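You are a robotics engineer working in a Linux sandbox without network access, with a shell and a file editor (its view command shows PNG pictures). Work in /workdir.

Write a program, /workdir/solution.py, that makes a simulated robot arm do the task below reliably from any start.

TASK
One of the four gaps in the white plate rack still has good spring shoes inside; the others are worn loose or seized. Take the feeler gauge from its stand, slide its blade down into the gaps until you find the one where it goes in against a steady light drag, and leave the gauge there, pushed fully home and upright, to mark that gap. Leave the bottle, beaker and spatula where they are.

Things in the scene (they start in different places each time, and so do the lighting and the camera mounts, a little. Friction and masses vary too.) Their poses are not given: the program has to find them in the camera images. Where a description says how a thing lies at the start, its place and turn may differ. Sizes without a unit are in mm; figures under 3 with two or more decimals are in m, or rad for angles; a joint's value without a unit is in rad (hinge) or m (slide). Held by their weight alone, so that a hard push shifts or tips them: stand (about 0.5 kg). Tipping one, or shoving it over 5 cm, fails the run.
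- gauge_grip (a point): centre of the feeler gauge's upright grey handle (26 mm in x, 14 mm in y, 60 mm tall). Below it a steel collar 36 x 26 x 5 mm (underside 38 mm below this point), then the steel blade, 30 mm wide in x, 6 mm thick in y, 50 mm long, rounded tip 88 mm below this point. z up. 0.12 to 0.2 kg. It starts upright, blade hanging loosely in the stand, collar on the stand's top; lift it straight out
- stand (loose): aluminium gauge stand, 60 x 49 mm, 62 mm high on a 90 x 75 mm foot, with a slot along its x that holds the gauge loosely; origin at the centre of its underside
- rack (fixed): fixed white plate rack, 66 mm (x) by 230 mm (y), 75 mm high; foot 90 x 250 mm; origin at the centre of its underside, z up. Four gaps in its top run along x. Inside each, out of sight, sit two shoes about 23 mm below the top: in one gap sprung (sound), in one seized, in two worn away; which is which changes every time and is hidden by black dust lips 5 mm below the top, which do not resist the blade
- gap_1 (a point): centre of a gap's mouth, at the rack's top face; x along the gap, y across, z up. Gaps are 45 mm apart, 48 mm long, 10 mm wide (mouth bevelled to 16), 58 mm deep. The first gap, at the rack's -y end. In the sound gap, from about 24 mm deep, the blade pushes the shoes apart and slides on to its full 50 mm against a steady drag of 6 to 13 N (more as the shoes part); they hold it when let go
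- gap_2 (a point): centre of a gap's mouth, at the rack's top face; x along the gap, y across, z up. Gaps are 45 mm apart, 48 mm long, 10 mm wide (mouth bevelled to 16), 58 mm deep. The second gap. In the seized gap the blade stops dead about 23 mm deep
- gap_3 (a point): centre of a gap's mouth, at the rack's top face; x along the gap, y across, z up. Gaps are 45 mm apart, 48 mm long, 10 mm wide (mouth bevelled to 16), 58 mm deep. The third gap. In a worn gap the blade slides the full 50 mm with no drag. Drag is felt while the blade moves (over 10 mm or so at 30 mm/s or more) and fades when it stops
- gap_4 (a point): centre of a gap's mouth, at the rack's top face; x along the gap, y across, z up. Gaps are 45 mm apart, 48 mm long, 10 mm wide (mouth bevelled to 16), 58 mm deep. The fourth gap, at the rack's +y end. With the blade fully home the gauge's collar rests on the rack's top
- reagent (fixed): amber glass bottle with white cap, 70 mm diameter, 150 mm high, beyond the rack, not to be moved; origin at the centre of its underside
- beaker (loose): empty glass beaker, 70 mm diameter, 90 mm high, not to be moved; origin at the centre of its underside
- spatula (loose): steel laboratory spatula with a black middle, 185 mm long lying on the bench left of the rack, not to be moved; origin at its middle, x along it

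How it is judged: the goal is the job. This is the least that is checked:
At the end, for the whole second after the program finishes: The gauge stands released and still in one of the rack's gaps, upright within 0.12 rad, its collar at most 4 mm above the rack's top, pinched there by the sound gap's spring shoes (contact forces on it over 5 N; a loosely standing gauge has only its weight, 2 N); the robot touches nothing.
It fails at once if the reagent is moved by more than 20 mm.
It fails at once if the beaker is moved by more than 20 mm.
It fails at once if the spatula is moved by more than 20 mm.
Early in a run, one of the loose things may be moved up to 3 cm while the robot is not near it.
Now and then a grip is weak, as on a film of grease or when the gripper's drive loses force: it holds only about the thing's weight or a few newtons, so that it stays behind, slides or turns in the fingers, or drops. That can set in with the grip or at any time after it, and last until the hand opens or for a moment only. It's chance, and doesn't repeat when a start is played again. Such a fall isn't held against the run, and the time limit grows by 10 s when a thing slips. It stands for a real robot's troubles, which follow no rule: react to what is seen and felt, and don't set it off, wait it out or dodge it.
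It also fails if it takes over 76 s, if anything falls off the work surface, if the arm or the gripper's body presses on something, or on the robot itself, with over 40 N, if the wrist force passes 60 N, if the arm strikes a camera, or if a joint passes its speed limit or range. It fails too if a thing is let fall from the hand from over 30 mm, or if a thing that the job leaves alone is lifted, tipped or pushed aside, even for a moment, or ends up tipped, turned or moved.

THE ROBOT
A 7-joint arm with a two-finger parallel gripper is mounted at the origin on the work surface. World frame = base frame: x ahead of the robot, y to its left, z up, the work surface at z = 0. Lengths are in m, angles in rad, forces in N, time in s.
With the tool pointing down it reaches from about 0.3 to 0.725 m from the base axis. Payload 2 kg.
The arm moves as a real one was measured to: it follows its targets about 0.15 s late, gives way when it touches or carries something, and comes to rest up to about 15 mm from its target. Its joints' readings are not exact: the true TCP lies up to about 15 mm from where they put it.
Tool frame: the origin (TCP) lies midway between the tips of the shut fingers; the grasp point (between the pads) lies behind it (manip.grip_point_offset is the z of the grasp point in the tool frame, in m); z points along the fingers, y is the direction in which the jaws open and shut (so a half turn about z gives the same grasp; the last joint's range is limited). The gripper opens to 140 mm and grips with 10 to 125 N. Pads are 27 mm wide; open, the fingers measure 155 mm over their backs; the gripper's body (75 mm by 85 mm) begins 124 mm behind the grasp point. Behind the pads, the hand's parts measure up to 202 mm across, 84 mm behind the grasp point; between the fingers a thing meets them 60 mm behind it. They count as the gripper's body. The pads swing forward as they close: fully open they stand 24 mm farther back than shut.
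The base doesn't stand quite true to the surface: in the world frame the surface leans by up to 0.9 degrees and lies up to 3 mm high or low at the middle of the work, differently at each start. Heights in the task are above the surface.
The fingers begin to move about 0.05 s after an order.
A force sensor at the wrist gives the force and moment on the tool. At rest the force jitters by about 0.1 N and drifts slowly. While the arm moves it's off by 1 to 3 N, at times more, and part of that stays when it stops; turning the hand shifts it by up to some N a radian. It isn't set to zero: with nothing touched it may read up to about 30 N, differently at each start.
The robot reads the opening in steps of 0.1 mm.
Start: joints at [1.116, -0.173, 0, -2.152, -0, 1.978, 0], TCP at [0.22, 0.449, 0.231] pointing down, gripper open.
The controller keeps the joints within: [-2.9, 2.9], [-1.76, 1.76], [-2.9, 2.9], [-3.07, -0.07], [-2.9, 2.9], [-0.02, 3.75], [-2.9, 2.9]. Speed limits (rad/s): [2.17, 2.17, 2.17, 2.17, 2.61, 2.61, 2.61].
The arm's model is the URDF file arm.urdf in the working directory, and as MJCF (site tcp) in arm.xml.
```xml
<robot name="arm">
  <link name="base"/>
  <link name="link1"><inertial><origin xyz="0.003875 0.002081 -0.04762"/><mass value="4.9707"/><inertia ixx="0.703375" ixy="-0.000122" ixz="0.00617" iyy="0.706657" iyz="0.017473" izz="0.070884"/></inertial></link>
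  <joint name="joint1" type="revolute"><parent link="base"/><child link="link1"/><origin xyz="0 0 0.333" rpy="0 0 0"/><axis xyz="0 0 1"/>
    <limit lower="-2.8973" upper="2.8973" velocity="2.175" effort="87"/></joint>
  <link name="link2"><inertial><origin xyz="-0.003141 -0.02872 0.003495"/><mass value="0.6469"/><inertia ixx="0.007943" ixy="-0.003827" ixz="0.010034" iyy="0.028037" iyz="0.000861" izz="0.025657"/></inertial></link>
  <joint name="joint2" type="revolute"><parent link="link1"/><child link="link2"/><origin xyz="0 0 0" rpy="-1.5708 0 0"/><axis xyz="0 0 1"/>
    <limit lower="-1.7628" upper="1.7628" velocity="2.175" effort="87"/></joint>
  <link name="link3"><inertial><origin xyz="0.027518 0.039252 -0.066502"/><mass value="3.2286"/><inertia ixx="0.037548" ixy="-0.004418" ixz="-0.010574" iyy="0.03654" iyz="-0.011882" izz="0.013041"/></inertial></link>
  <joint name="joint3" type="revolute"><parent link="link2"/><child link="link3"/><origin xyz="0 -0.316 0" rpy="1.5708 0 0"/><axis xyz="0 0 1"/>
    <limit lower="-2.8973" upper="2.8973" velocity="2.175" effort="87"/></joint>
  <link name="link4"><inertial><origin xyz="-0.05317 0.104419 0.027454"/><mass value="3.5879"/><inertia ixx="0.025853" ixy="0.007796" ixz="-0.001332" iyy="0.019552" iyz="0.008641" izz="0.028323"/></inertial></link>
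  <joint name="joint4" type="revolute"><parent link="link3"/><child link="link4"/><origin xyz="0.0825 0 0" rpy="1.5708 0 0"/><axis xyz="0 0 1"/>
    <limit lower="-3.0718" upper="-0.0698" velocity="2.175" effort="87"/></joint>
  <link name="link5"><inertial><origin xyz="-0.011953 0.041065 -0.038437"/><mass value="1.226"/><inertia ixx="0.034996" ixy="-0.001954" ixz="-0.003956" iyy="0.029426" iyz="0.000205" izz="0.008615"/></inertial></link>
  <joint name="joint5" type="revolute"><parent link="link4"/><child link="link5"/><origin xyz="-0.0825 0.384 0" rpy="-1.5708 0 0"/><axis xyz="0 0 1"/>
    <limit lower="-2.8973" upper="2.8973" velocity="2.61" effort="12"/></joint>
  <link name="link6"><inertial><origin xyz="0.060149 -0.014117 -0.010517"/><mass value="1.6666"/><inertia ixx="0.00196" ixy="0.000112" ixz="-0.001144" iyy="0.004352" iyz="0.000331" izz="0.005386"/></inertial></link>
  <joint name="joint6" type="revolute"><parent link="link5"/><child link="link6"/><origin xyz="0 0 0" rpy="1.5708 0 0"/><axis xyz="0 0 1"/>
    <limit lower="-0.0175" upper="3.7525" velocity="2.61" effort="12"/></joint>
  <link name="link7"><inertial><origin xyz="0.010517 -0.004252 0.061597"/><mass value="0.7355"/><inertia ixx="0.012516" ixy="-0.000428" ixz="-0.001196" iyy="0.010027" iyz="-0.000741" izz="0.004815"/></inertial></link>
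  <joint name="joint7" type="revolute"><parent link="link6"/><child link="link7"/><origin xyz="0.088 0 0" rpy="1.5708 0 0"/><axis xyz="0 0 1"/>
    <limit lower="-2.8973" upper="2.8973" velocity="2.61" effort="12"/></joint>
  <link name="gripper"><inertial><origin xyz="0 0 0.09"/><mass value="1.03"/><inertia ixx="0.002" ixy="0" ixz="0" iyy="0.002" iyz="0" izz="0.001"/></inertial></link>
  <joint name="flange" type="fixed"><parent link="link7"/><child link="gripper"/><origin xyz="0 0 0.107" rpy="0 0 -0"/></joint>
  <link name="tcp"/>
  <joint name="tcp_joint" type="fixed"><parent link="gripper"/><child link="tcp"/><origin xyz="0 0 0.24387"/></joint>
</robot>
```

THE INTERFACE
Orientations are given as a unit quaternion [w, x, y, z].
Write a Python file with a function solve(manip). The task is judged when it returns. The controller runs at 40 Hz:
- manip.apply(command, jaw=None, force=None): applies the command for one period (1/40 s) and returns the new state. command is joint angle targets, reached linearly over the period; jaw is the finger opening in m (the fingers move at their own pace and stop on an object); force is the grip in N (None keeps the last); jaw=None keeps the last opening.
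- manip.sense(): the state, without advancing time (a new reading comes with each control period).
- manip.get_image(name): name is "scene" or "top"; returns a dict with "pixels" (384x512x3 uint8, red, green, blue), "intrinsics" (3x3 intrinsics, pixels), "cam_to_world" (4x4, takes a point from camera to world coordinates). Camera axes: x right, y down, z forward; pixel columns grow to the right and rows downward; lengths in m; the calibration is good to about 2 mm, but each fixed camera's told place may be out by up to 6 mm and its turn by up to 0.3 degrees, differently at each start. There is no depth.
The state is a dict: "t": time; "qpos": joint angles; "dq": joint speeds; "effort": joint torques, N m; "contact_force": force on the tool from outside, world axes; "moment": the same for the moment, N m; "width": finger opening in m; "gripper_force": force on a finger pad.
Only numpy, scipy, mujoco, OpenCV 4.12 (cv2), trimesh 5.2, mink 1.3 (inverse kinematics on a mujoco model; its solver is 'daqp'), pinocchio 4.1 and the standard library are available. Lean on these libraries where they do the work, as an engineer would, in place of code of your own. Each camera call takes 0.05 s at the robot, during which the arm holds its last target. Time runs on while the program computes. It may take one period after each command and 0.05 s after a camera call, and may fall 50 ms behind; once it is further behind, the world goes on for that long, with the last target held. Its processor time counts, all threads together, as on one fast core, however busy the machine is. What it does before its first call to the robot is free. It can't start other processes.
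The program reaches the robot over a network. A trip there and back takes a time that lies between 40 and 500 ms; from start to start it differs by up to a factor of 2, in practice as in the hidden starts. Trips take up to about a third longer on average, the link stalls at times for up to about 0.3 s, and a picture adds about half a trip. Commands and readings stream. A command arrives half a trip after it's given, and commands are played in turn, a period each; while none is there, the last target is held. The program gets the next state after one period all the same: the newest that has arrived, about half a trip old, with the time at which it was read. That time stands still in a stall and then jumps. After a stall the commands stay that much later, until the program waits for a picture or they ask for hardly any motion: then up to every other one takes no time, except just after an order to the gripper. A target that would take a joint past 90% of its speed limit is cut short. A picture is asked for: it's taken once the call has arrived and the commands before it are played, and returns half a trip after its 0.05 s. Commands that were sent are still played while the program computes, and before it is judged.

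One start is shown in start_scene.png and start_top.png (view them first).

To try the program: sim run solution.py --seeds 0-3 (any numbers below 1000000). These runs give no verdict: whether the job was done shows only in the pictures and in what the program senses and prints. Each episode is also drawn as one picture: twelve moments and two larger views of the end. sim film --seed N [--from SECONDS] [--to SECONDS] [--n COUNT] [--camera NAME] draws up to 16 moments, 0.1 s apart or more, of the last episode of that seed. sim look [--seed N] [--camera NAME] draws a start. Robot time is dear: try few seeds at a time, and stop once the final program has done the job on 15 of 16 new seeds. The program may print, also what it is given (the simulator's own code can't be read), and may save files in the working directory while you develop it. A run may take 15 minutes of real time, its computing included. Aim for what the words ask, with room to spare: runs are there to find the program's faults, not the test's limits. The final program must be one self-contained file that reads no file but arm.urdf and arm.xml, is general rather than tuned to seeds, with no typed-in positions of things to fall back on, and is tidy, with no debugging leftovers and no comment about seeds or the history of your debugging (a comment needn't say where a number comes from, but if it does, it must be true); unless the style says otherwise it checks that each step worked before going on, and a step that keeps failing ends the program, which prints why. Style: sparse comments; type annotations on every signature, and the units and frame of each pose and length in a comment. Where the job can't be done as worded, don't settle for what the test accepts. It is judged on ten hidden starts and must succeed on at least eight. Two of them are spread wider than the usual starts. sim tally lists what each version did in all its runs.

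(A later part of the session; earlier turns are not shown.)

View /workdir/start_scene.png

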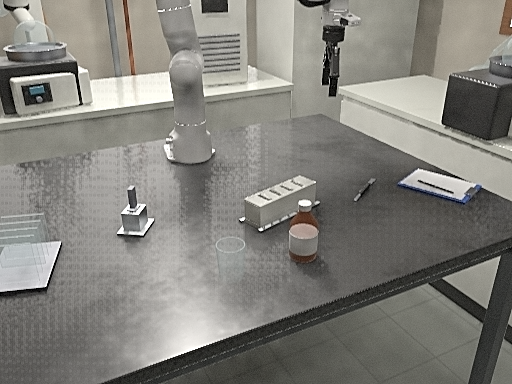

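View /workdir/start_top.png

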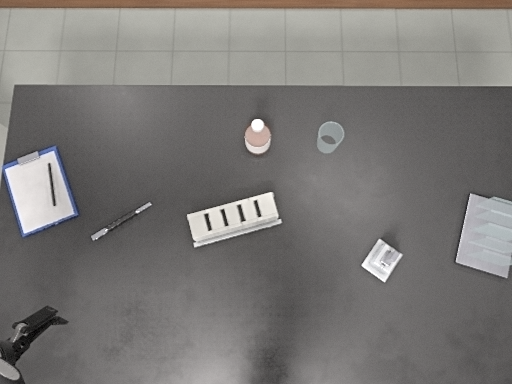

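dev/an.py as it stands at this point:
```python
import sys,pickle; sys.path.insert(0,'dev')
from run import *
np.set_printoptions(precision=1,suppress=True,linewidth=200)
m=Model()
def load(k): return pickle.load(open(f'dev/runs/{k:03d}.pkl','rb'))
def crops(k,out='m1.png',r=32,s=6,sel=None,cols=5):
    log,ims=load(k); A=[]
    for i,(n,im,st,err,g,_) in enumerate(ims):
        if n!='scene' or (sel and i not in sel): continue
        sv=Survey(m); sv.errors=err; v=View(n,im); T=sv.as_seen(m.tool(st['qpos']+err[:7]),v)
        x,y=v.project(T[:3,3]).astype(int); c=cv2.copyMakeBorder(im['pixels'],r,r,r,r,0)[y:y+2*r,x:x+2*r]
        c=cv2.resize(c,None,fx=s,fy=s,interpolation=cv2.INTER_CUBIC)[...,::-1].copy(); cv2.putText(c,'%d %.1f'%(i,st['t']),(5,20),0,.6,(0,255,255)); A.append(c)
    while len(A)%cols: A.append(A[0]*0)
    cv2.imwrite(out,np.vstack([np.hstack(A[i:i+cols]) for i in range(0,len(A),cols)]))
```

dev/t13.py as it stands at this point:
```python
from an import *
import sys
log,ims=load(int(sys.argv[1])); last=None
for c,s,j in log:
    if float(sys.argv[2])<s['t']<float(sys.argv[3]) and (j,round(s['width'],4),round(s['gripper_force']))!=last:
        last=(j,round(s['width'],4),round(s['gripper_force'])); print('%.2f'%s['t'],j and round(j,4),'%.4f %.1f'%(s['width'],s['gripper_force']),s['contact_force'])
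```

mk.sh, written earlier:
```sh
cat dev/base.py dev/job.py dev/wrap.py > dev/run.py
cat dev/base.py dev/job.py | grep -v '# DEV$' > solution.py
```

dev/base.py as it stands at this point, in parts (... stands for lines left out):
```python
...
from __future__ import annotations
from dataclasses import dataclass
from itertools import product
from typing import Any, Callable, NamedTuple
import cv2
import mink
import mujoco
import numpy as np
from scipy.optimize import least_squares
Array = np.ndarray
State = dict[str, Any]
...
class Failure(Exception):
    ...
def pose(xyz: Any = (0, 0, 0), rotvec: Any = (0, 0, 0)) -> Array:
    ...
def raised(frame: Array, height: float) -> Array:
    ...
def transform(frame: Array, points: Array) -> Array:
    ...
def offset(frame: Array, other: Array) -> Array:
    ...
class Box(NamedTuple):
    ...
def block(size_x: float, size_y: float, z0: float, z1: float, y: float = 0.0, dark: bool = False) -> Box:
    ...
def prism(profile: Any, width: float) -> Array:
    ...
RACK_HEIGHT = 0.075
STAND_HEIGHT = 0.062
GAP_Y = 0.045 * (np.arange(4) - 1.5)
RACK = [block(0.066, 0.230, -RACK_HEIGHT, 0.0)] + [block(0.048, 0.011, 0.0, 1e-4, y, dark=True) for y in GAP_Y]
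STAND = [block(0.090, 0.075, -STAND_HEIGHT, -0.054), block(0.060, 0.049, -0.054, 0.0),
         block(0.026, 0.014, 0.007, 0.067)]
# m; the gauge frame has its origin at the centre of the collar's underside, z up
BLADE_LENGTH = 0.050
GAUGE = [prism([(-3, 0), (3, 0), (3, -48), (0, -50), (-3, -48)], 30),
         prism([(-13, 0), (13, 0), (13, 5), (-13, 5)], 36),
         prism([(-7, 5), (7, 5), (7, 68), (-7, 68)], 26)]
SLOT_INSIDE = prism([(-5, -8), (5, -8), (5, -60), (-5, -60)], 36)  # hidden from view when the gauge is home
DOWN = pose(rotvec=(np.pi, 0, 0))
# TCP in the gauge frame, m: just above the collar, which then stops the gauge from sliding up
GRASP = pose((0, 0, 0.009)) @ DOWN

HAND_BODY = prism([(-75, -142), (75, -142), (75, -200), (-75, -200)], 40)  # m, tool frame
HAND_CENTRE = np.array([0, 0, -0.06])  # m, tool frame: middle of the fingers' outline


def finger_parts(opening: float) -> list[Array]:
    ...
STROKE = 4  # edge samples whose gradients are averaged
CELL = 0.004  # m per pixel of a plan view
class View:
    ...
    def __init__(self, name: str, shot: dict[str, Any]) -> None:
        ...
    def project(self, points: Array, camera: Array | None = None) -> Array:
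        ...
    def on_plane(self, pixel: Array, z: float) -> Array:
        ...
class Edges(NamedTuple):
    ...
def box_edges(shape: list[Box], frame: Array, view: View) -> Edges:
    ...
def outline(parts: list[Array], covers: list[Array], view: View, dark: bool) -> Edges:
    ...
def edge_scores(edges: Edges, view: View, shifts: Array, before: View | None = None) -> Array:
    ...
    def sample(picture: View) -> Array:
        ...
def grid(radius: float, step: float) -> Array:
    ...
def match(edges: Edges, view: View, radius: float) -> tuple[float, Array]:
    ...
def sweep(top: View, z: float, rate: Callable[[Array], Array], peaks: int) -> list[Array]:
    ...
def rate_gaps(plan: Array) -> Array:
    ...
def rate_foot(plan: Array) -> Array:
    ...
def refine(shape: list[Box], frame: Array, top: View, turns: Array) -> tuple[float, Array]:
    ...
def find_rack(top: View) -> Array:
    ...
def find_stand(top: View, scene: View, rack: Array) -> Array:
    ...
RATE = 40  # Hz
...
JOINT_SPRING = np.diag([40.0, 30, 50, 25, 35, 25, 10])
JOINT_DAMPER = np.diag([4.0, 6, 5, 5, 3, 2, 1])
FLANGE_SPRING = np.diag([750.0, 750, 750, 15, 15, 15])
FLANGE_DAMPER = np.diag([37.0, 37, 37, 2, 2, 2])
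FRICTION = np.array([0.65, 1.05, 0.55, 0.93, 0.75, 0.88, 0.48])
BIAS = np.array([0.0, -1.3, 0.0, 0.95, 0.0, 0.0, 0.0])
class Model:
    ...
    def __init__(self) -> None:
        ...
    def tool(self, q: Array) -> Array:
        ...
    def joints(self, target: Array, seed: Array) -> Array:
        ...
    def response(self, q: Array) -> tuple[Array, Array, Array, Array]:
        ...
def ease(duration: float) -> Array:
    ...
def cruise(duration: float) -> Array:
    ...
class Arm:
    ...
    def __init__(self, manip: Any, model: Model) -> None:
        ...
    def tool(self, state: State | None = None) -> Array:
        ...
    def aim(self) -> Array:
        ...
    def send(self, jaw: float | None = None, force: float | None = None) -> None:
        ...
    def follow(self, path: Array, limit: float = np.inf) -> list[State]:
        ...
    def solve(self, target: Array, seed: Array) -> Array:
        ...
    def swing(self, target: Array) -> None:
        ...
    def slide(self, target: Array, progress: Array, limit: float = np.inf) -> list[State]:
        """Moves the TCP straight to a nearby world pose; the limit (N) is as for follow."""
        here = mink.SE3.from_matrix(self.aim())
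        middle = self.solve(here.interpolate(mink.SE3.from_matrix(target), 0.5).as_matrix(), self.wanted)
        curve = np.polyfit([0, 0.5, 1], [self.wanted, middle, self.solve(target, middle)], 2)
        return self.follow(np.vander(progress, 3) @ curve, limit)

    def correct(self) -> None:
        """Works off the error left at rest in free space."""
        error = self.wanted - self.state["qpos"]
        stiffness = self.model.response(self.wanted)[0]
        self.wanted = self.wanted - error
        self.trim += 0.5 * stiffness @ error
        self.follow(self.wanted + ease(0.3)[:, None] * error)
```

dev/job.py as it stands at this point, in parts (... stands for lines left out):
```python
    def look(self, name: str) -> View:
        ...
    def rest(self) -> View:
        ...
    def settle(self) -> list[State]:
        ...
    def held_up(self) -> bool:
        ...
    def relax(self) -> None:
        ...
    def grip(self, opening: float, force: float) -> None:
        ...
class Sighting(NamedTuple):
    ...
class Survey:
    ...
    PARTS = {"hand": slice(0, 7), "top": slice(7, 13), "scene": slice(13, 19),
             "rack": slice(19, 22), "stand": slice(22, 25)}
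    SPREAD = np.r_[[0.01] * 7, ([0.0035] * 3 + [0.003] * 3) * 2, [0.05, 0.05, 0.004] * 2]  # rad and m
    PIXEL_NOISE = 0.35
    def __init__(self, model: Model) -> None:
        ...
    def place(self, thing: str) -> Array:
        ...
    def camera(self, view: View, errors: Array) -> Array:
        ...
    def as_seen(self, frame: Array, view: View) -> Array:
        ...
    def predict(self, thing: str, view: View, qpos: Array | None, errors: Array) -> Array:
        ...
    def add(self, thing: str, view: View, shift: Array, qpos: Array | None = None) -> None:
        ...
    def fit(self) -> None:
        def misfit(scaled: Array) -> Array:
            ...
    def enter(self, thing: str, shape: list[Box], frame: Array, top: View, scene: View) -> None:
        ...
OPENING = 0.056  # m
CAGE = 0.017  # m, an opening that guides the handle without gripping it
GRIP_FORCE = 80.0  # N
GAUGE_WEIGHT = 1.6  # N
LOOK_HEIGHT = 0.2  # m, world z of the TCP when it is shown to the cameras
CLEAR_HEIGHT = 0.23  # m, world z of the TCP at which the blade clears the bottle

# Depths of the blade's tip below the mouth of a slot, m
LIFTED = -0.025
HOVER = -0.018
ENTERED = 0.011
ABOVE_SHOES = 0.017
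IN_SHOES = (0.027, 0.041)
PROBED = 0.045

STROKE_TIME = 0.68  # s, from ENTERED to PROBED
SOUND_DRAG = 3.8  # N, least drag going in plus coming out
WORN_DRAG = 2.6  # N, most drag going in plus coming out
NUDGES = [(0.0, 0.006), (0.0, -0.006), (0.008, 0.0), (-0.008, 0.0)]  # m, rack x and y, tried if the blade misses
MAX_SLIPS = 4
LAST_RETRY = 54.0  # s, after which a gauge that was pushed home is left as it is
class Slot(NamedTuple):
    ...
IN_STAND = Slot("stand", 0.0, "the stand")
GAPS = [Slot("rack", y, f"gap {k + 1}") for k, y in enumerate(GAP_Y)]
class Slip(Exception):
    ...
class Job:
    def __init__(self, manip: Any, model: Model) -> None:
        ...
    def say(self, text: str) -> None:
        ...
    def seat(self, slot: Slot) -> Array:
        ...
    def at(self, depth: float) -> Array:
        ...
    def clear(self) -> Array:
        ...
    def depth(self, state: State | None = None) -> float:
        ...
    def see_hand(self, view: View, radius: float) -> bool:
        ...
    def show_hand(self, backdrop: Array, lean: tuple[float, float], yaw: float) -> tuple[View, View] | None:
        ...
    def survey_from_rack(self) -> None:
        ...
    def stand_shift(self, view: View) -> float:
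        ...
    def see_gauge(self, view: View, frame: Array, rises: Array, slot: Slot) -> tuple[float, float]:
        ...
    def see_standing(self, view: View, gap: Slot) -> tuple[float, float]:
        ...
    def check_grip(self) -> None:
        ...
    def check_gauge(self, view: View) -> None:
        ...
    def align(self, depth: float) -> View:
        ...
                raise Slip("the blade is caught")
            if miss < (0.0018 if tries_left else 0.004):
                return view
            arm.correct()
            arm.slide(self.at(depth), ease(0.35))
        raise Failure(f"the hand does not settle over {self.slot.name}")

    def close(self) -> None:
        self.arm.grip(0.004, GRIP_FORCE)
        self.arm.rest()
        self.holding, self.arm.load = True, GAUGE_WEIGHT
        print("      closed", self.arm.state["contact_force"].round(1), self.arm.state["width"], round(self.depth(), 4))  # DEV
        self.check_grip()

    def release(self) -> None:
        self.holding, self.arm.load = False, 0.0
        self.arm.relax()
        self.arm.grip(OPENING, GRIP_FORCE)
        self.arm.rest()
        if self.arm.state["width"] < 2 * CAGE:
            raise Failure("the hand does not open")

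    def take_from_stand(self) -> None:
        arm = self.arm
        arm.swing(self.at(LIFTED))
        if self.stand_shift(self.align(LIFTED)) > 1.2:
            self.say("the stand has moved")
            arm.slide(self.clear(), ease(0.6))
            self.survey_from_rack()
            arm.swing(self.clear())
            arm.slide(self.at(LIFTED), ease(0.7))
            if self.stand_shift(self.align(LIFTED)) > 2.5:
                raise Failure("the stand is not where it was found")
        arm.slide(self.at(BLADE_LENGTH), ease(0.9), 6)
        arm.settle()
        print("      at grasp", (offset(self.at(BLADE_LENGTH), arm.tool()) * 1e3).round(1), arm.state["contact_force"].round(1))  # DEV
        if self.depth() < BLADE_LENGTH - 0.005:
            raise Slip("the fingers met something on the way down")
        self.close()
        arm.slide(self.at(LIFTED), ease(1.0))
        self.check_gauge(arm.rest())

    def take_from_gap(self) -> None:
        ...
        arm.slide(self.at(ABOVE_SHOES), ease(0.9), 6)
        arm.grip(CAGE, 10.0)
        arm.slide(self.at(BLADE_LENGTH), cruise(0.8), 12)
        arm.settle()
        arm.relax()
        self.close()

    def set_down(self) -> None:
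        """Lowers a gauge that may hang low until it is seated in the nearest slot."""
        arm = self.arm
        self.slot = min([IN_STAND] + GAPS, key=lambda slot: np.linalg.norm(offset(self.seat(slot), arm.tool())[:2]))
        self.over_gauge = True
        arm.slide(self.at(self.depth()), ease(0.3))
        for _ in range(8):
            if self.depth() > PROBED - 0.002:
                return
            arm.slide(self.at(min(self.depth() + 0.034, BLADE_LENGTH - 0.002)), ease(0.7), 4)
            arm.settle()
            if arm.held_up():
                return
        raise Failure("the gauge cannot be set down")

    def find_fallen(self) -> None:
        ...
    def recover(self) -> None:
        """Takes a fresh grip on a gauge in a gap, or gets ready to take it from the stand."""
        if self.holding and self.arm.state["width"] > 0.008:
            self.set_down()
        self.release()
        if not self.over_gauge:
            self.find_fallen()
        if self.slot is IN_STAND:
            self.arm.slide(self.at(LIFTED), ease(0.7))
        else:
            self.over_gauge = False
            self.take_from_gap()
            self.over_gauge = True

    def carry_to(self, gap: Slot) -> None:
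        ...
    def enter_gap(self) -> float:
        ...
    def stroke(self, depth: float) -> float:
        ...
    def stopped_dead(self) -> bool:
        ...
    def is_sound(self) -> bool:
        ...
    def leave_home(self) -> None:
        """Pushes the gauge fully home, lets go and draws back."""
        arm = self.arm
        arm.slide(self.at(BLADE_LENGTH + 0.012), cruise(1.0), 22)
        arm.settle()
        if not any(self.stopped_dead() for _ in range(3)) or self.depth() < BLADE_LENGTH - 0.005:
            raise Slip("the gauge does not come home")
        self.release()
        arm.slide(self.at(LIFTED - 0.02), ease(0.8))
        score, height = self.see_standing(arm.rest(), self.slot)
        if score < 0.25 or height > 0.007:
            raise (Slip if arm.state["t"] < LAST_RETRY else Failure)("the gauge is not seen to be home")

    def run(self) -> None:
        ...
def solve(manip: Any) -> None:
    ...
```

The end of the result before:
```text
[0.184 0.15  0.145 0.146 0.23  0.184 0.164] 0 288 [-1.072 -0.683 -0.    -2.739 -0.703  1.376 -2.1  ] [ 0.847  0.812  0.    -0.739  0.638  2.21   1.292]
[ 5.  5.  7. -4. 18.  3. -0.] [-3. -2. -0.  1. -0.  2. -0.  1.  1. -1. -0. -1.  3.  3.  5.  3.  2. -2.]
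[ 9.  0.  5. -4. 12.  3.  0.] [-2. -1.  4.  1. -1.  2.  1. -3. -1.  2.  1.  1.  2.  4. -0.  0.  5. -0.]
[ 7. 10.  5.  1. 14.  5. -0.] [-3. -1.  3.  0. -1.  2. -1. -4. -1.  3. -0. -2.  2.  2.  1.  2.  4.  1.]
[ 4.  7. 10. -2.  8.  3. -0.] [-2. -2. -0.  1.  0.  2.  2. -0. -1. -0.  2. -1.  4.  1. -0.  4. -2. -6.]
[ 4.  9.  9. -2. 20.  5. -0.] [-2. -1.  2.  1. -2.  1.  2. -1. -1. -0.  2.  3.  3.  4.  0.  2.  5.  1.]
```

```bash
cd /workdir; python - <<'E'
s=open('dev/base.py').read()
a=s.index("    def swing"); b=s.index("    def correct")
s=s[:a]+'''    def curve(self, middle: Array, end: Array, progress: Array) -> Array:
        """Joint path from the present target through the middle angles to the end angles."""
        return np.vander(progress, 3) @ np.polyfit([0, 0.5, 1], [self.wanted, middle, end], 2)

    def swing(self, target: Array) -> None:
        """Moves through free space to a world pose of the TCP, without dipping on the way."""
        end = self.solve(target, self.wanted)
        halfway = (self.wanted + end) / 2
        middle = self.model.tool(halfway + self.offsets)
        middle[2, 3] = max(middle[2, 3], self.aim()[2, 3], target[2, 3])
        turn = np.abs(end - self.wanted).max()
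        self.follow(self.curve(self.solve(middle, halfway), end, ease(max(1.35 * turn, 1.4 * np.sqrt(turn), 0.3))))

    def slide(self, target: Array, progress: Array, limit: float = np.inf) -> list[State]:
        """Moves the TCP straight to a nearby world pose; the limit (N) is as for follow."""
        halfway = mink.SE3.from_matrix(self.aim()).interpolate(mink.SE3.from_matrix(target), 0.5)
        middle = self.solve(halfway.as_matrix(), self.wanted)
        return self.follow(self.curve(middle, self.solve(target, middle), progress), limit)

'''+s[b:]
open('dev/base.py','w').write(s)
E
sh dev/mk.sh; sim run dev/run.py --seeds 9-14 > dev/o1.txt; grep -v -E '^ +([0-9-]+:|gauge|entered)' dev/o1.txt
```

```text
seed 9: ran (35.42 s, 0.62 s of it while the program computed)
  peaks (forces smoothed over 0.04 s; joint_speed as a share of its limit): {'wrist_N': 4.89, 'joint_speed': 0.55}
  printed:
          hand scene 0.86 [2.2 1. ]
          hand top 0.68 [-1.2  0.2]
          hand scene 0.62 [ 0.6 -0.6]
          hand top 0.65 [ 1.  -1.7]
          hand scene 0.64 [ 0.4 -0.6]
          miss [-0.1 -0.6 -0.6] [-5.1 -3.3 -6.6]
          stand [-0.3  0. ]
          at grasp [-0.4 -0.2  0.1] [-4.7 -3.2 -6.4]
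          closed [-5.  -3.  -3.4] 0.018995 0.0494
     10.9 s  taking a fresh grip: the fingers are 19.0 mm apart
          hand scene 0.64 [ 0.2 -0.9]
          miss [ 0.2  0.4 -0.2] [-4.5 -3.4 -6.8]
          stand [ 0.3 -0.1]
          at grasp [-0.5 -0.1  0.1] [-4.3 -3.5 -6.6]
          closed [-5.  -3.3 -3.3] 0.01965 0.0496
     16.7 s  taking a fresh grip: the fingers are 19.7 mm apart
          hand scene 0.65 [0.1 0.3]
          miss [0.1 0.4 0.9] [-4.8 -3.2 -6.6]
          stand [ 0.5 -0.2]
          at grasp [-0.1  0.4 -1.6] [-5.  -3.  -6.2]
          closed [-4.8 -2.5 -3.6] 0.019781000000000003 0.05
     22.4 s  taking a fresh grip: the fingers are 19.8 mm apart
          hand scene 0.64 [0.1 0.3]
          miss [0.3 0.4 1. ] [-4.8 -3.1 -6.4]
          stand [ 0.8 -0.2]
          at grasp [-0.5 -0.1  0.3] [-4.5 -3.2 -6.6]
          closed [-5.3 -2.9 -3.4] 0.019519 0.0498
     28.2 s  taking a fresh grip: the fingers are 19.5 mm apart
          hand scene 0.66 [ 0.1 -0.3]
          miss [ 0.3  0.5 -0.2] [-5.2 -3.1 -6.4]
          stand [ 0.9 -0.3]
          at grasp [-0.3 -0.  -0.3] [-4.2 -3.7 -6.6]
          closed [-5.1 -3.  -3.3] 0.01965 0.0498
    Stopped: the grip keeps failing: the fingers are 19.7 mm apart
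    rec 12 t 33.9333
seed 10: ran (35.59 s, 0.61 s of it while the program computed)
  peaks (forces smoothed over 0.04 s; joint_speed as a share of its limit): {'wrist_N': 23.69, 'joint_speed': 0.6}
  printed:
          hand scene 0.84 [4.6 2.3]
          hand top 0.57 [-1.1  1.8]
          hand scene 0.77 [ 0.3 -0.6]
          hand top 0.57 [ 1.5 -1.3]
          hand scene 0.77 [-0.2  0.9]
          miss [-0.1  0.9  0.6] [ 2.8 14.9  9.3]
          stand [0.  0.1]
          at grasp [-0.1  0.7 -0.2] [ 2.8 14.8  8.9]
          closed [ 2.5 14.8  9.7] 0.012838 0.0497
          hand scene 0.76 [-0.3  0. ]
          miss [ 0.2 -0.8 -0.1] [ 2.4 15.4  7.2]
          pressed [ 1.9 -0.4 26.4] 0.0261 [-0.8 15.4 31.8]
     17.5 s  gap 1 stops the blade at 26 mm
          hand scene 0.8 [-0.5 -0.3]
          miss [-0.1 -0.1 -0.5] [ 2.6 14.8  7.2]
     23.4 s  gap 2 drags 0.1 N going in and 0.2 N coming out
          hand scene 0.82 [-0.1 -0.1]
          miss [ 0.4 -0.2 -0.1] [ 3.  14.9  6.8]
     29.3 s  gap 3 drags 3.1 N going in and 2.8 N coming out
          pressed [ 1.2 -0.6 51.7] 0.0515 [-0.4 15.7 24.1]
     34.2 s  the gauge marks gap 3
    rec 10 t 34.175
seed 11: ran (34.74 s, 0.62 s of it while the program computed)
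  peaks (forces smoothed over 0.04 s; joint_speed as a share of its limit): {'wrist_N': 18.62, 'joint_speed': 0.66}
  printed:
          hand scene 0.84 [-1.8  0.7]
          hand top 0.63 [-3.3  4.8]
          hand scene 0.84 [-2.2  0.1]
          hand top 0.73 [ 1.4 -3.4]
          hand scene 0.77 [0.1 0.4]
          miss [ 0.  -0.2  0.9] [-6.9  4.9 -5.4]
          stand [-0.2 -0.1]
          at grasp [0.2 0.1 0.1] [-6.8  4.3 -5. ]
          closed [-7.7  4.5 -1.3] 0.012969000000000001 0.0501
          hand scene 0.82 [-0.2  0. ]
          miss [ 0.3  1.2 -0.3] [-6.8  4.6 -6.7]
     17.6 s  gap 1 drags -0.6 N going in and 0.9 N coming out
          hand scene 0.82 [-0.5  0. ]
          miss [-0.4  0.4 -0.4] [-6.6  3.9 -6.5]
          pressed [ 2.8 -2.  27.8] 0.0277 [-10.    3.9  13.2]
     22.8 s  gap 2 stops the blade at 28 mm
          hand scene 0.81 [-0.3  0.2]
          miss [-0.3 -0.2 -0.1] [-6.6  4.1 -7. ]
     28.6 s  gap 3 drags 2.9 N going in and 2.8 N coming out
          pressed [ 1.6 -2.8 54.3] 0.0541 [-9.4  4.5  8.4]
     33.4 s  the gauge marks gap 3
    rec 11 t 33.375
seed 12: ran (46.85 s, 0.74 s of it while the program computed)
  peaks (forces smoothed over 0.04 s; joint_speed as a share of its limit): {'wrist_N': 18.07, 'joint_speed': 0.63}
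  printed:
          hand scene 0.73 [1.  4.3]
          hand top 0.57 [-2.   3.2]
          hand scene 0.81 [ 0.4 -0.5]
          hand top 0.76 [ 1.8 -1.7]
          hand scene 0.69 [0.3 0.1]
          miss [-0.1 -0.8  0.3] [ 3.5 11.6 -2.4]
          stand [0. 0.]
          at grasp [-0.3 -0.5  0.2] [ 3.3 11.1 -2.8]
          closed [ 3.4 11.3 -1.8] 0.013755000000000002 0.0497
      9.2 s  taking a fresh grip: the grip has lost its force
          hand scene 0.69 [0.1 0. ]
          miss [0.2 0.4 0.8] [ 3.1 11.7 -2.6]
          stand [-0.1 -0.2]
          at grasp [-0.7 -0.5  0.4] [ 3.3 11.3 -3. ]
          closed [ 2.7 11.6  0.2] 0.012969000000000001 0.0496
          hand scene 0.74 [0.5 0.4]
          miss [0.7 0.  0.1] [ 3.5 11.4 -3.7]
          pressed [ 2.3 -0.6 26.2] 0.0259 [ 0.5 10.9 15. ]
     22.8 s  gap 1 stops the blade at 26 mm
          hand scene 0.75 [-0.2  0.2]
          miss [ 0.4  0.3 -0. ] [ 3.4 11.5 -4.3]
     28.6 s  gap 2 drags 0.0 N going in and 0.2 N coming out
          hand scene 0.75 [-0.3  0.4]
          miss [0.4 0.3 0.1] [ 3.3 11.6 -4.2]
     34.7 s  gap 3 drags -0.1 N going in and 0.5 N coming out
          hand scene 0.71 [-0.1  0.7]
          miss [-0.2  0.7  0.2] [ 3.3 11.6 -3.4]
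     40.6 s  gap 4 drags 3.7 N going in and 3.1 N coming out
          pressed [ 1.3 -1.7 53.8] 0.0536 [ 0.7 11.2 10.1]
     45.4 s  the gauge marks gap 4
    rec 13 t 45.4167
seed 13: ran (31.22 s, 0.57 s of it while the program computed)
  peaks (forces smoothed over 0.04 s; joint_speed as a share of its limit): {'wrist_N': 16.34, 'joint_speed': 0.61}
  printed:
          hand scene 0.82 [0.6 2.5]
          hand top 0.7 [-1.2  2.7]
          hand scene 0.68 [ 0.6 -0.6]
          hand top 0.51 [ 1.6 -2.2]
          hand scene 0.82 [ 0.1 -0.7]
          miss [-0.2 -0.6 -0.5] [-1.4 19.5  5.6]
          stand [-0.1  0. ]
          at grasp [-0.4 -0.8  0.4] [-1.7 19.8  5.5]
          closed [-2.  19.5  7.2] 0.012969000000000001 0.0501
          hand scene 0.81 [0.  0.2]
          miss [-0.5 -1.5  0.5] [-1.6 20.1  3.7]
     18.9 s  gap 1 drags 0.1 N going in and -0.1 N coming out
          hand scene 0.78 [-0.7 -0.6]
          miss [-0.4 -0.7 -0.2] [-1.9 20.   3.8]
     25.0 s  gap 2 drags 2.7 N going in and 3.0 N coming out
          pressed [ 0.8 -0.1 51.4] 0.0513 [-5.5 19.5 21.5]
     29.8 s  the gauge marks gap 2
    rec 14 t 29.8417
seed 14: ran (43.24 s, 0.49 s of it while the program computed)
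  peaks (forces smoothed over 0.04 s; joint_speed as a share of its limit): {'wrist_N': 17.89, 'joint_speed': 0.57}
  printed:
          hand scene 0.55 [1.4 1.3]
          hand top 0.59 [-2.1  4.7]
          hand scene 0.65 [-1.8  0. ]
          hand top 0.79 [ 0.9 -2.3]
          hand scene 0.52 [-0.1  0.3]
          miss [-0.1  0.2  0.7] [ 5.2  3.9 -2.6]
          stand [0.1 0. ]
          at grasp [0.  0.3 0.1] [ 5.5  4.9 -2.3]
          closed [4.8 4.7 0.9] 0.012838 0.05
     10.7 s  taking a fresh grip: the grip has lost its force
          hand scene 0.51 [-0.1  0. ]
          miss [0.7 0.7 0.7] [ 5.8  4.3 -3. ]
          stand [0.1 0.1]
          at grasp [ 0.   0.4 -0. ] [ 5.6  4.2 -2.5]
          closed [ 5.4  4.7 -0.5] 0.012838 0.0499
          hand scene 0.71 [ 0.2 -1.2]
          miss [-0.3  0.4 -0.9] [ 5.5  4.3 -3.7]
     25.3 s  gap 1 drags 0.1 N going in and -0.1 N coming out
          hand scene 0.54 [-0.5 -1. ]
          miss [-0.5  0.5 -1.1] [ 6.1  4.6 -3.9]
     31.2 s  gap 2 drags 0.3 N going in and -0.4 N coming out
          hand scene 0.58 [0.3 0.1]
          miss [ 0.1  0.  -0.4] [ 5.5  4.3 -3.9]
     37.1 s  gap 3 drags 3.7 N going in and 3.4 N coming out
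          pressed [ 1.5 -0.3 51.3] 0.0512 [ 2.   6.1 15. ]
     41.9 s  the gauge marks gap 3
    rec 15 t 41.8667
seed 9 drawn, picture: /workdir/pics/film_33_9.png
seed 10 drawn, picture: /workdir/pics/film_33_10.png
seed 11 drawn, picture: /workdir/pics/film_33_11.png
seed 12 drawn, picture: /workdir/pics/film_33_12.png
seed 13 drawn, picture: /workdir/pics/film_33_13.png
seed 14 drawn, picture: /workdir/pics/film_33_14.png
6 run
```

```bash
cd /workdir; python -c "
import sys; sys.path.insert(0,'dev')
from an import *
crops(12,'a.png',sel=[6,7,8,10],r=24,s=10,cols=4); crops(11,'b.png',sel=[6,7,8,9],r=24,s=10,cols=4);crops(14,'c.png',sel=[6,7,8,9],r=24,s=10,cols=4)
cv2.imwrite('m1.png',np.vstack([cv2.imread(f) for f in ('a.png','b.png','c.png')]))"; python dev/t13.py 12 9.5 11; grep gauge dev/o1.txt | cut -c1-70 | head -50
```

View /workdir/m1.png

```text
9.52 None 0.0559 0.0 [-5.2 -3.5 -7.6]
9.72 0.0532 0.0559 0.0 [-4.9 -3.2 -6.3]
9.75 0.0505 0.0559 0.0 [-4.8 -3.4 -6.3]
9.82 0.0477 0.0559 0.0 [-5.  -3.4 -6.1]
9.84 0.045 0.0559 0.0 [-5.  -3.4 -6.2]
9.87 0.0423 0.0559 0.0 [-4.7 -3.5 -6.1]
9.90 0.0395 0.0559 0.0 [-4.7 -3.3 -5.9]
9.93 0.0368 0.0559 0.0 [-4.8 -3.3 -6.2]
9.95 0.0341 0.0559 0.0 [-4.7 -3.4 -6.4]
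9.97 0.0313 0.0559 0.0 [-4.9 -3.4 -6.2]
10.00 0.0286 0.0559 0.0 [-4.7 -3.3 -6.2]
10.03 0.0259 0.0559 0.0 [-4.7 -3.3 -6.4]
10.05 0.0231 0.0559 0.0 [-4.9 -3.2 -6.3]
10.07 0.0204 0.0559 0.0 [-4.8 -3.3 -6.3]
10.10 0.0177 0.0542 0.0 [-4.8 -3.3 -6.2]
10.12 0.0149 0.0525 0.0 [-4.8 -3.3 -6.4]
10.15 0.0122 0.0499 0.0 [-5.  -3.6 -6.6]
10.18 0.0095 0.0472 0.0 [-4.9 -3.4 -6.5]
10.20 0.0067 0.0445 0.0 [-4.9 -3.4 -6.2]
10.22 0.004 0.0418 0.0 [-4.9 -3.4 -6.4]
10.23 None 0.0407 0.0 [-4.9 -3.4 -6.3]
10.26 None 0.0397 0.0 [-4.8 -3.2 -6.4]
10.28 None 0.0379 0.0 [-5.  -3.4 -6.3]
10.31 None 0.0352 0.0 [-4.9 -3.4 -6.4]
10.33 None 0.0326 0.5 [-4.3 -3.9 -6.7]
10.88 None 0.0190 78.4 [-5.1 -3.1 -3.5]
          gauge 3:55 0:41 -3:57 -6:24 -9:28 -12:26 -15:9 -18:12 -21:7 
          gauge 3:76 0:76 -3:59 -6:37 -9:37 -12:28 -15:39 -18:37 -21:3
          gauge 3:75 0:64 -3:57 -6:42 -9:42 -12:27 -15:39 -18:23 -21:2
          gauge 3:78 0:79 -3:71 -6:50 -9:41 -12:28 -15:27 -18:25 -21:2
          gauge 3:71 0:66 -3:65 -6:49 -9:36 -12:32 -15:27 -18:30 -21:3
          gauge 3:82 0:81 -3:69 -6:50 -9:36 -12:29 -15:29 -18:29 -21:2
          gauge -3:66 0:56 3:47 6:50 9:38 12:44 15:26 18:27 21:22 24:2
     34.2 s  the gauge marks gap 3
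          gauge 3:75 0:56 -3:57 -6:36 -9:22 -12:22 -15:26 -18:17 -21:1
          gauge 3:47 0:38 -3:35 -6:19 -9:16 -12:22 -15:9 -18:10 -21:8 
          gauge 3:44 0:35 -3:30 -6:13 -9:12 -12:17 -15:13 -18:8 -21:8 
          gauge 3:56 0:51 -3:30 -6:27 -9:26 -12:30 -15:14 -18:20 -21:1
          gauge 3:52 0:46 -3:31 -6:32 -9:26 -12:14 -15:16 -18:10 -21:1
          gauge 3:44 0:30 -3:21 -6:11 -9:12 -12:13 -15:12 -18:12 -21:1
          gauge -3:46 0:51 3:51 6:39 9:46 12:23 15:18 18:22 21:16 24:2
     33.4 s  the gauge marks gap 3
          gauge 3:57 0:47 -3:41 -6:37 -9:35 -12:29 -15:34 -18:35 -21:3
          gauge 3:42 0:42 -3:25 -6:27 -9:12 -12:8 -15:7 -18:7 -21:5 -2
          gauge 3:43 0:39 -3:23 -6:26 -9:12 -12:11 -15:11 -18:9 -21:10
          gauge 3:49 0:52 -3:32 -6:22 -9:17 -12:16 -15:16 -18:13 -21:1
          gauge 3:45 0:48 -3:39 -6:23 -9:18 -12:15 -15:15 -18:12 -21:1
          gauge 3:39 0:37 -3:28 -6:14 -9:9 -12:9 -15:10 -18:9 -21:8 -2
          gauge 3:49 0:49 -3:40 -6:19 -9:15 -12:16 -15:10 -18:13 -21:1
          gauge 3:44 0:43 -3:39 -6:19 -9:18 -12:15 -15:13 -18:10 -21:1
          gauge -3:56 0:60 3:48 6:38 9:28 12:18 15:18 18:21 21:23 24:1
     45.4 s  the gauge marks gap 4
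          gauge 3:38 0:34 -3:41 -6:39 -9:37 -12:31 -15:20 -18:30 -21:3
          gauge 3:67 0:61 -3:49 -6:30 -9:26 -12:27 -15:24 -18:23 -21:2
          gauge 3:58 0:58 -3:53 -6:34 -9:37 -12:34 -15:26 -18:24 -21:2
          gauge 3:69 0:68 -3:57 -6:32 -9:32 -12:31 -15:22 -18:22 -21:2
          gauge -3:59 0:51 3:41 6:24 9:31 12:18 15:18 18:21 21:26 24:1
     29.8 s  the gauge marks gap 2
          gauge 3:44 0:55 -3:38 -6:27 -9:37 -12:18 -15:29 -18:27 -21:3
          gauge 3:52 0:53 -3:43 -6:28 -9:35 -12:33 -15:14 -18:14 -21:1
          gauge 3:50 0:52 -3:45 -6:32 -9:34 -12:29 -15:14 -18:18 -21:2
          gauge 3:48 0:46 -3:44 -6:34 -9:36 -12:36 -15:15 -18:14 -21:2
          gauge 3:48 0:51 -3:47 -6:40 -9:40 -12:37 -15:14 -18:17 -21:2
          gauge 3:52 0:52 -3:53 -6:36 -9:34 -12:31 -15:19 -18:16 -21:1
          gauge -3:71 0:72 3:58 6:29 9:29 12:19 15:28 18:26 21:23 24:1
     41.9 s  the gauge marks gap 3
```

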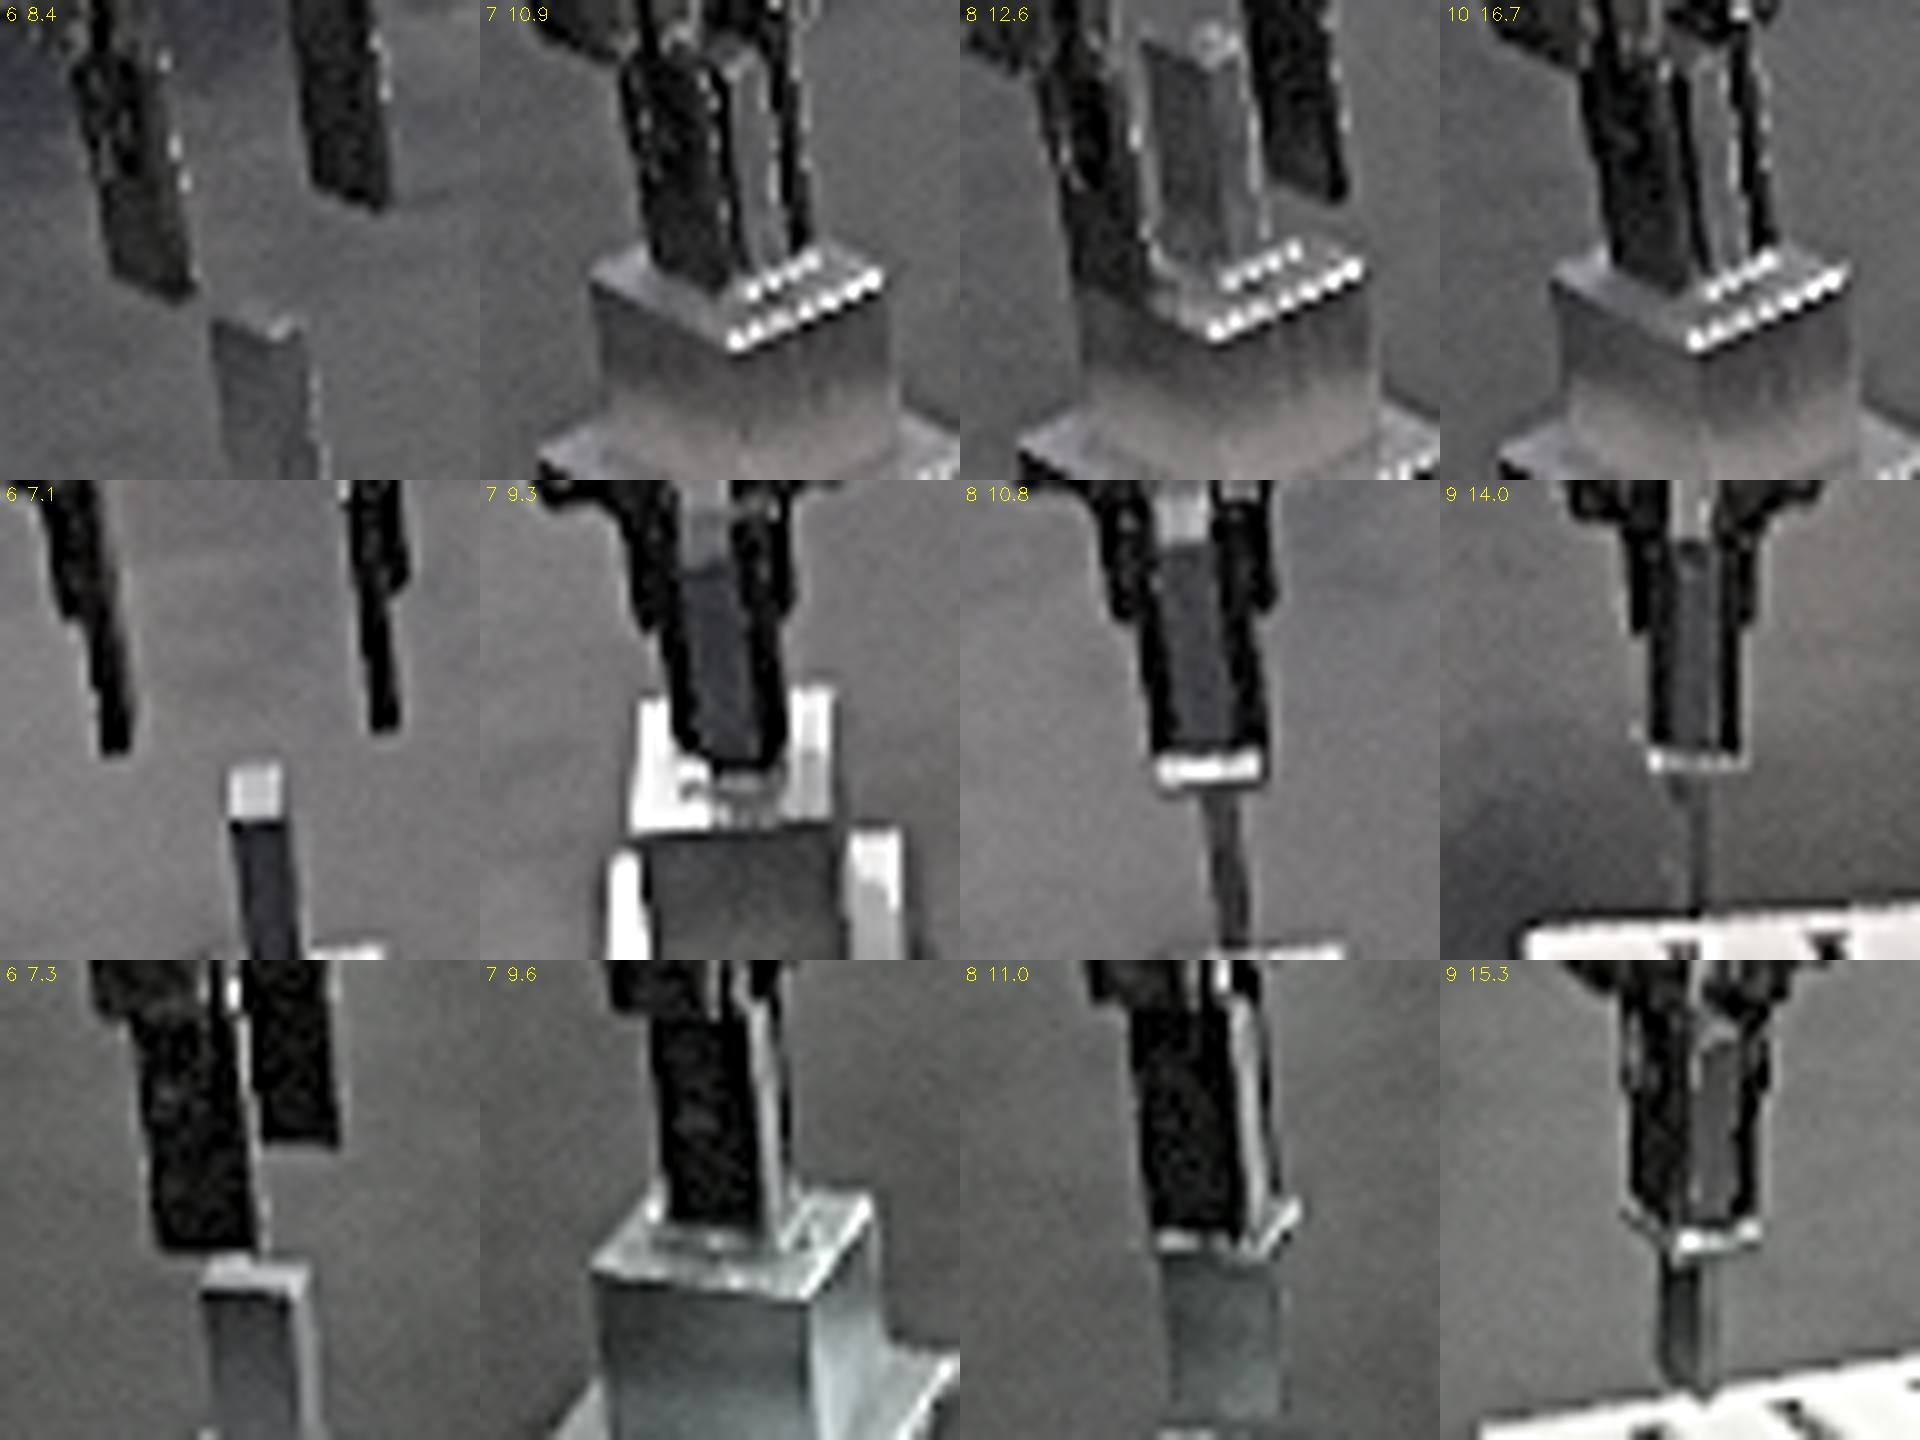

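```bash
cd /workdir; python dev/t13.py 15 8.8 13 | grep -v ' 0.0 \[' ; echo; python dev/t13.py 13 8.5 11| grep -v ' 0.0 \['; python -c "
import sys; sys.path.insert(0,'dev')
from an import *
crops(15,'m1.png',sel=[7,8,9,10],r=30,s=7,cols=4)"
python - <<'E'
j=open('dev/job.py').read()
def rep(a,b,new):
    global j
    i=j.index(a); k=j.index(b,i); j=j[:i]+new+j[k:]
rep("    def close(self)","    def release",'''    def grasp(self, start: float) -> None:
        """Surrounds the handle at a blade depth (m), runs the loose fingers down to the collar and grips."""
        arm = self.arm
        arm.slide(self.at(start), ease(0.8), 6)
        arm.settle()
        if arm.held_up():
            raise Slip("the open fingers met something")
        arm.grip(CAGE, 10.0)
        end = BLADE_LENGTH + 0.006
        arm.slide(self.at(end), cruise((end - start) / 0.045), 10)
        arm.settle()
        print("      collar", (offset(self.at(0), arm.tool()) * 1e3).round(1), arm.state["contact_force"].round(1))  # DEV
        arm.relax()
        arm.grip(0.004, GRIP_FORCE)
        arm.rest()
        self.holding, arm.load = True, GAUGE_WEIGHT
        print("      closed", arm.state["contact_force"].round(1), arm.state["width"], round(self.depth(), 4))  # DEV
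        self.check_grip()

''')
rep("        arm.slide(self.at(BLADE_LENGTH), ease(0.9), 6)","    def set_down",'''        self.grasp(BLADE_LENGTH - 0.012)
        arm.slide(self.at(LIFTED), ease(1.0))
        self.check_gauge(arm.rest())

''')
j=j.replace("            self.take_from_gap()\n","            self.grasp(ABOVE_SHOES - 0.002)\n")
j=j.replace("arm.slide(self.at(LIFTED - 0.02), ease(0.8))","arm.slide(self.at(LIFTED - 0.025), ease(0.8))")
j=j.replace("LIFTED = -0.025\nHOVER = -0.018","LIFTED = -0.028\nHOVER = -0.018")
open('dev/job.py','w').write(j)
s=open('dev/base.py').read()
s=s.replace("just above the collar, which then stops the gauge from sliding up","on the collar, which then stops the gauge from sliding up").replace("GRASP = pose((0, 0, 0.009))","GRASP = pose((0, 0, 0.0055))")
open('dev/base.py','w').write(s)
E
sh dev/mk.sh
```

View /workdir/m1.png

```text
9.28 None 0.0128 77.8 [4.8 5.  1.1]
10.76 None 0.0136 4.3 [ 5.5  4.6 -3.1]
11.80 None 0.0041 33.9 [-2.8  8.1 47.2]
11.87 None 0.0041 9.3 [ 3.1  6.  12.3]
11.89 None 0.0041 0.7 [6.  4.2 1.9]
11.92 None 0.0041 9.2 [ 3.6  4.8 13.2]
11.95 None 0.0041 8.2 [ 3.4  5.5 11.6]
11.97 None 0.0041 5.1 [3.8 5.1 7.4]
11.99 None 0.0041 5.7 [3.9 4.9 8.7]
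12.02 None 0.0041 6.8 [ 3.3  5.1 10.2]
12.04 None 0.0041 5.8 [3.5 5.2 8.8]
12.53 None 0.0041 2.7 [4.9 4.8 2.8]
12.55 None 0.0041 2.2 [5.5 4.8 1.3]
12.57 None 0.0041 1.3 [ 5.4  4.5 -0.2]
12.59 0.0068 0.0041 1.2 [ 5.6  4.7 -0.2]
12.62 0.0095 0.0041 1.2 [ 5.6  4.6 -0.2]
12.65 0.0123 0.0041 1.2 [ 5.5  4.4 -0.2]
12.68 0.015 0.0041 1.1 [ 5.6  4.4 -0.2]
12.70 0.0177 0.0041 1.1 [ 5.4  4.6 -0.3]
12.71 0.0205 0.0041 1.1 [ 5.4  4.5 -0.4]
12.73 0.0232 0.0041 1.2 [ 5.4  4.6 -0.3]
12.76 0.0259 0.0041 1.1 [ 5.5  4.9 -0.3]
12.78 0.0287 0.0041 1.1 [ 5.5  4.8 -0.2]
12.81 0.0314 0.0048 1.6 [ 5.2  4.9 -0.2]

8.74 0.0067 0.0299 0.7 [ 3.6 11.  -2.4]
8.78 0.004 0.0266 0.3 [ 3.1 10.8 -2. ]
8.80 None 0.0238 0.3 [ 4.3 10.1 -1.7]
8.82 None 0.0216 0.3 [ 3.5 10.8 -1.6]
8.83 None 0.0199 0.8 [ 3.4 10.5 -1.6]
8.86 None 0.0172 0.4 [ 2.4 11.4 -1.8]
8.90 None 0.0136 31.1 [ 3.5 10.7 -2.3]
9.21 None 0.0138 23.3 [ 3.4 11.4 -1.5]
9.90 0.0166 0.0138 22.9 [ 3.2 11.1 -2.7]
9.93 0.0194 0.0138 22.9 [ 3.3 11.1 -2.1]
9.95 0.0222 0.0138 22.9 [ 2.9 11.1 -2. ]
9.95 0.025 0.0138 22.9 [ 2.9 11.1 -2. ]
9.97 0.0278 0.0138 22.9 [ 3.1 11.5 -2.2]
10.00 0.0307 0.0138 22.9 [ 3.2 11.3 -2.2]
10.03 0.0335 0.0138 22.9 [ 3.2 11.2 -2.3]
10.06 0.0363 0.0138 22.9 [ 3.2 11.  -2.2]
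10.12 0.0419 0.0172 0.1 [ 2.9 11.7 -2.7]
```

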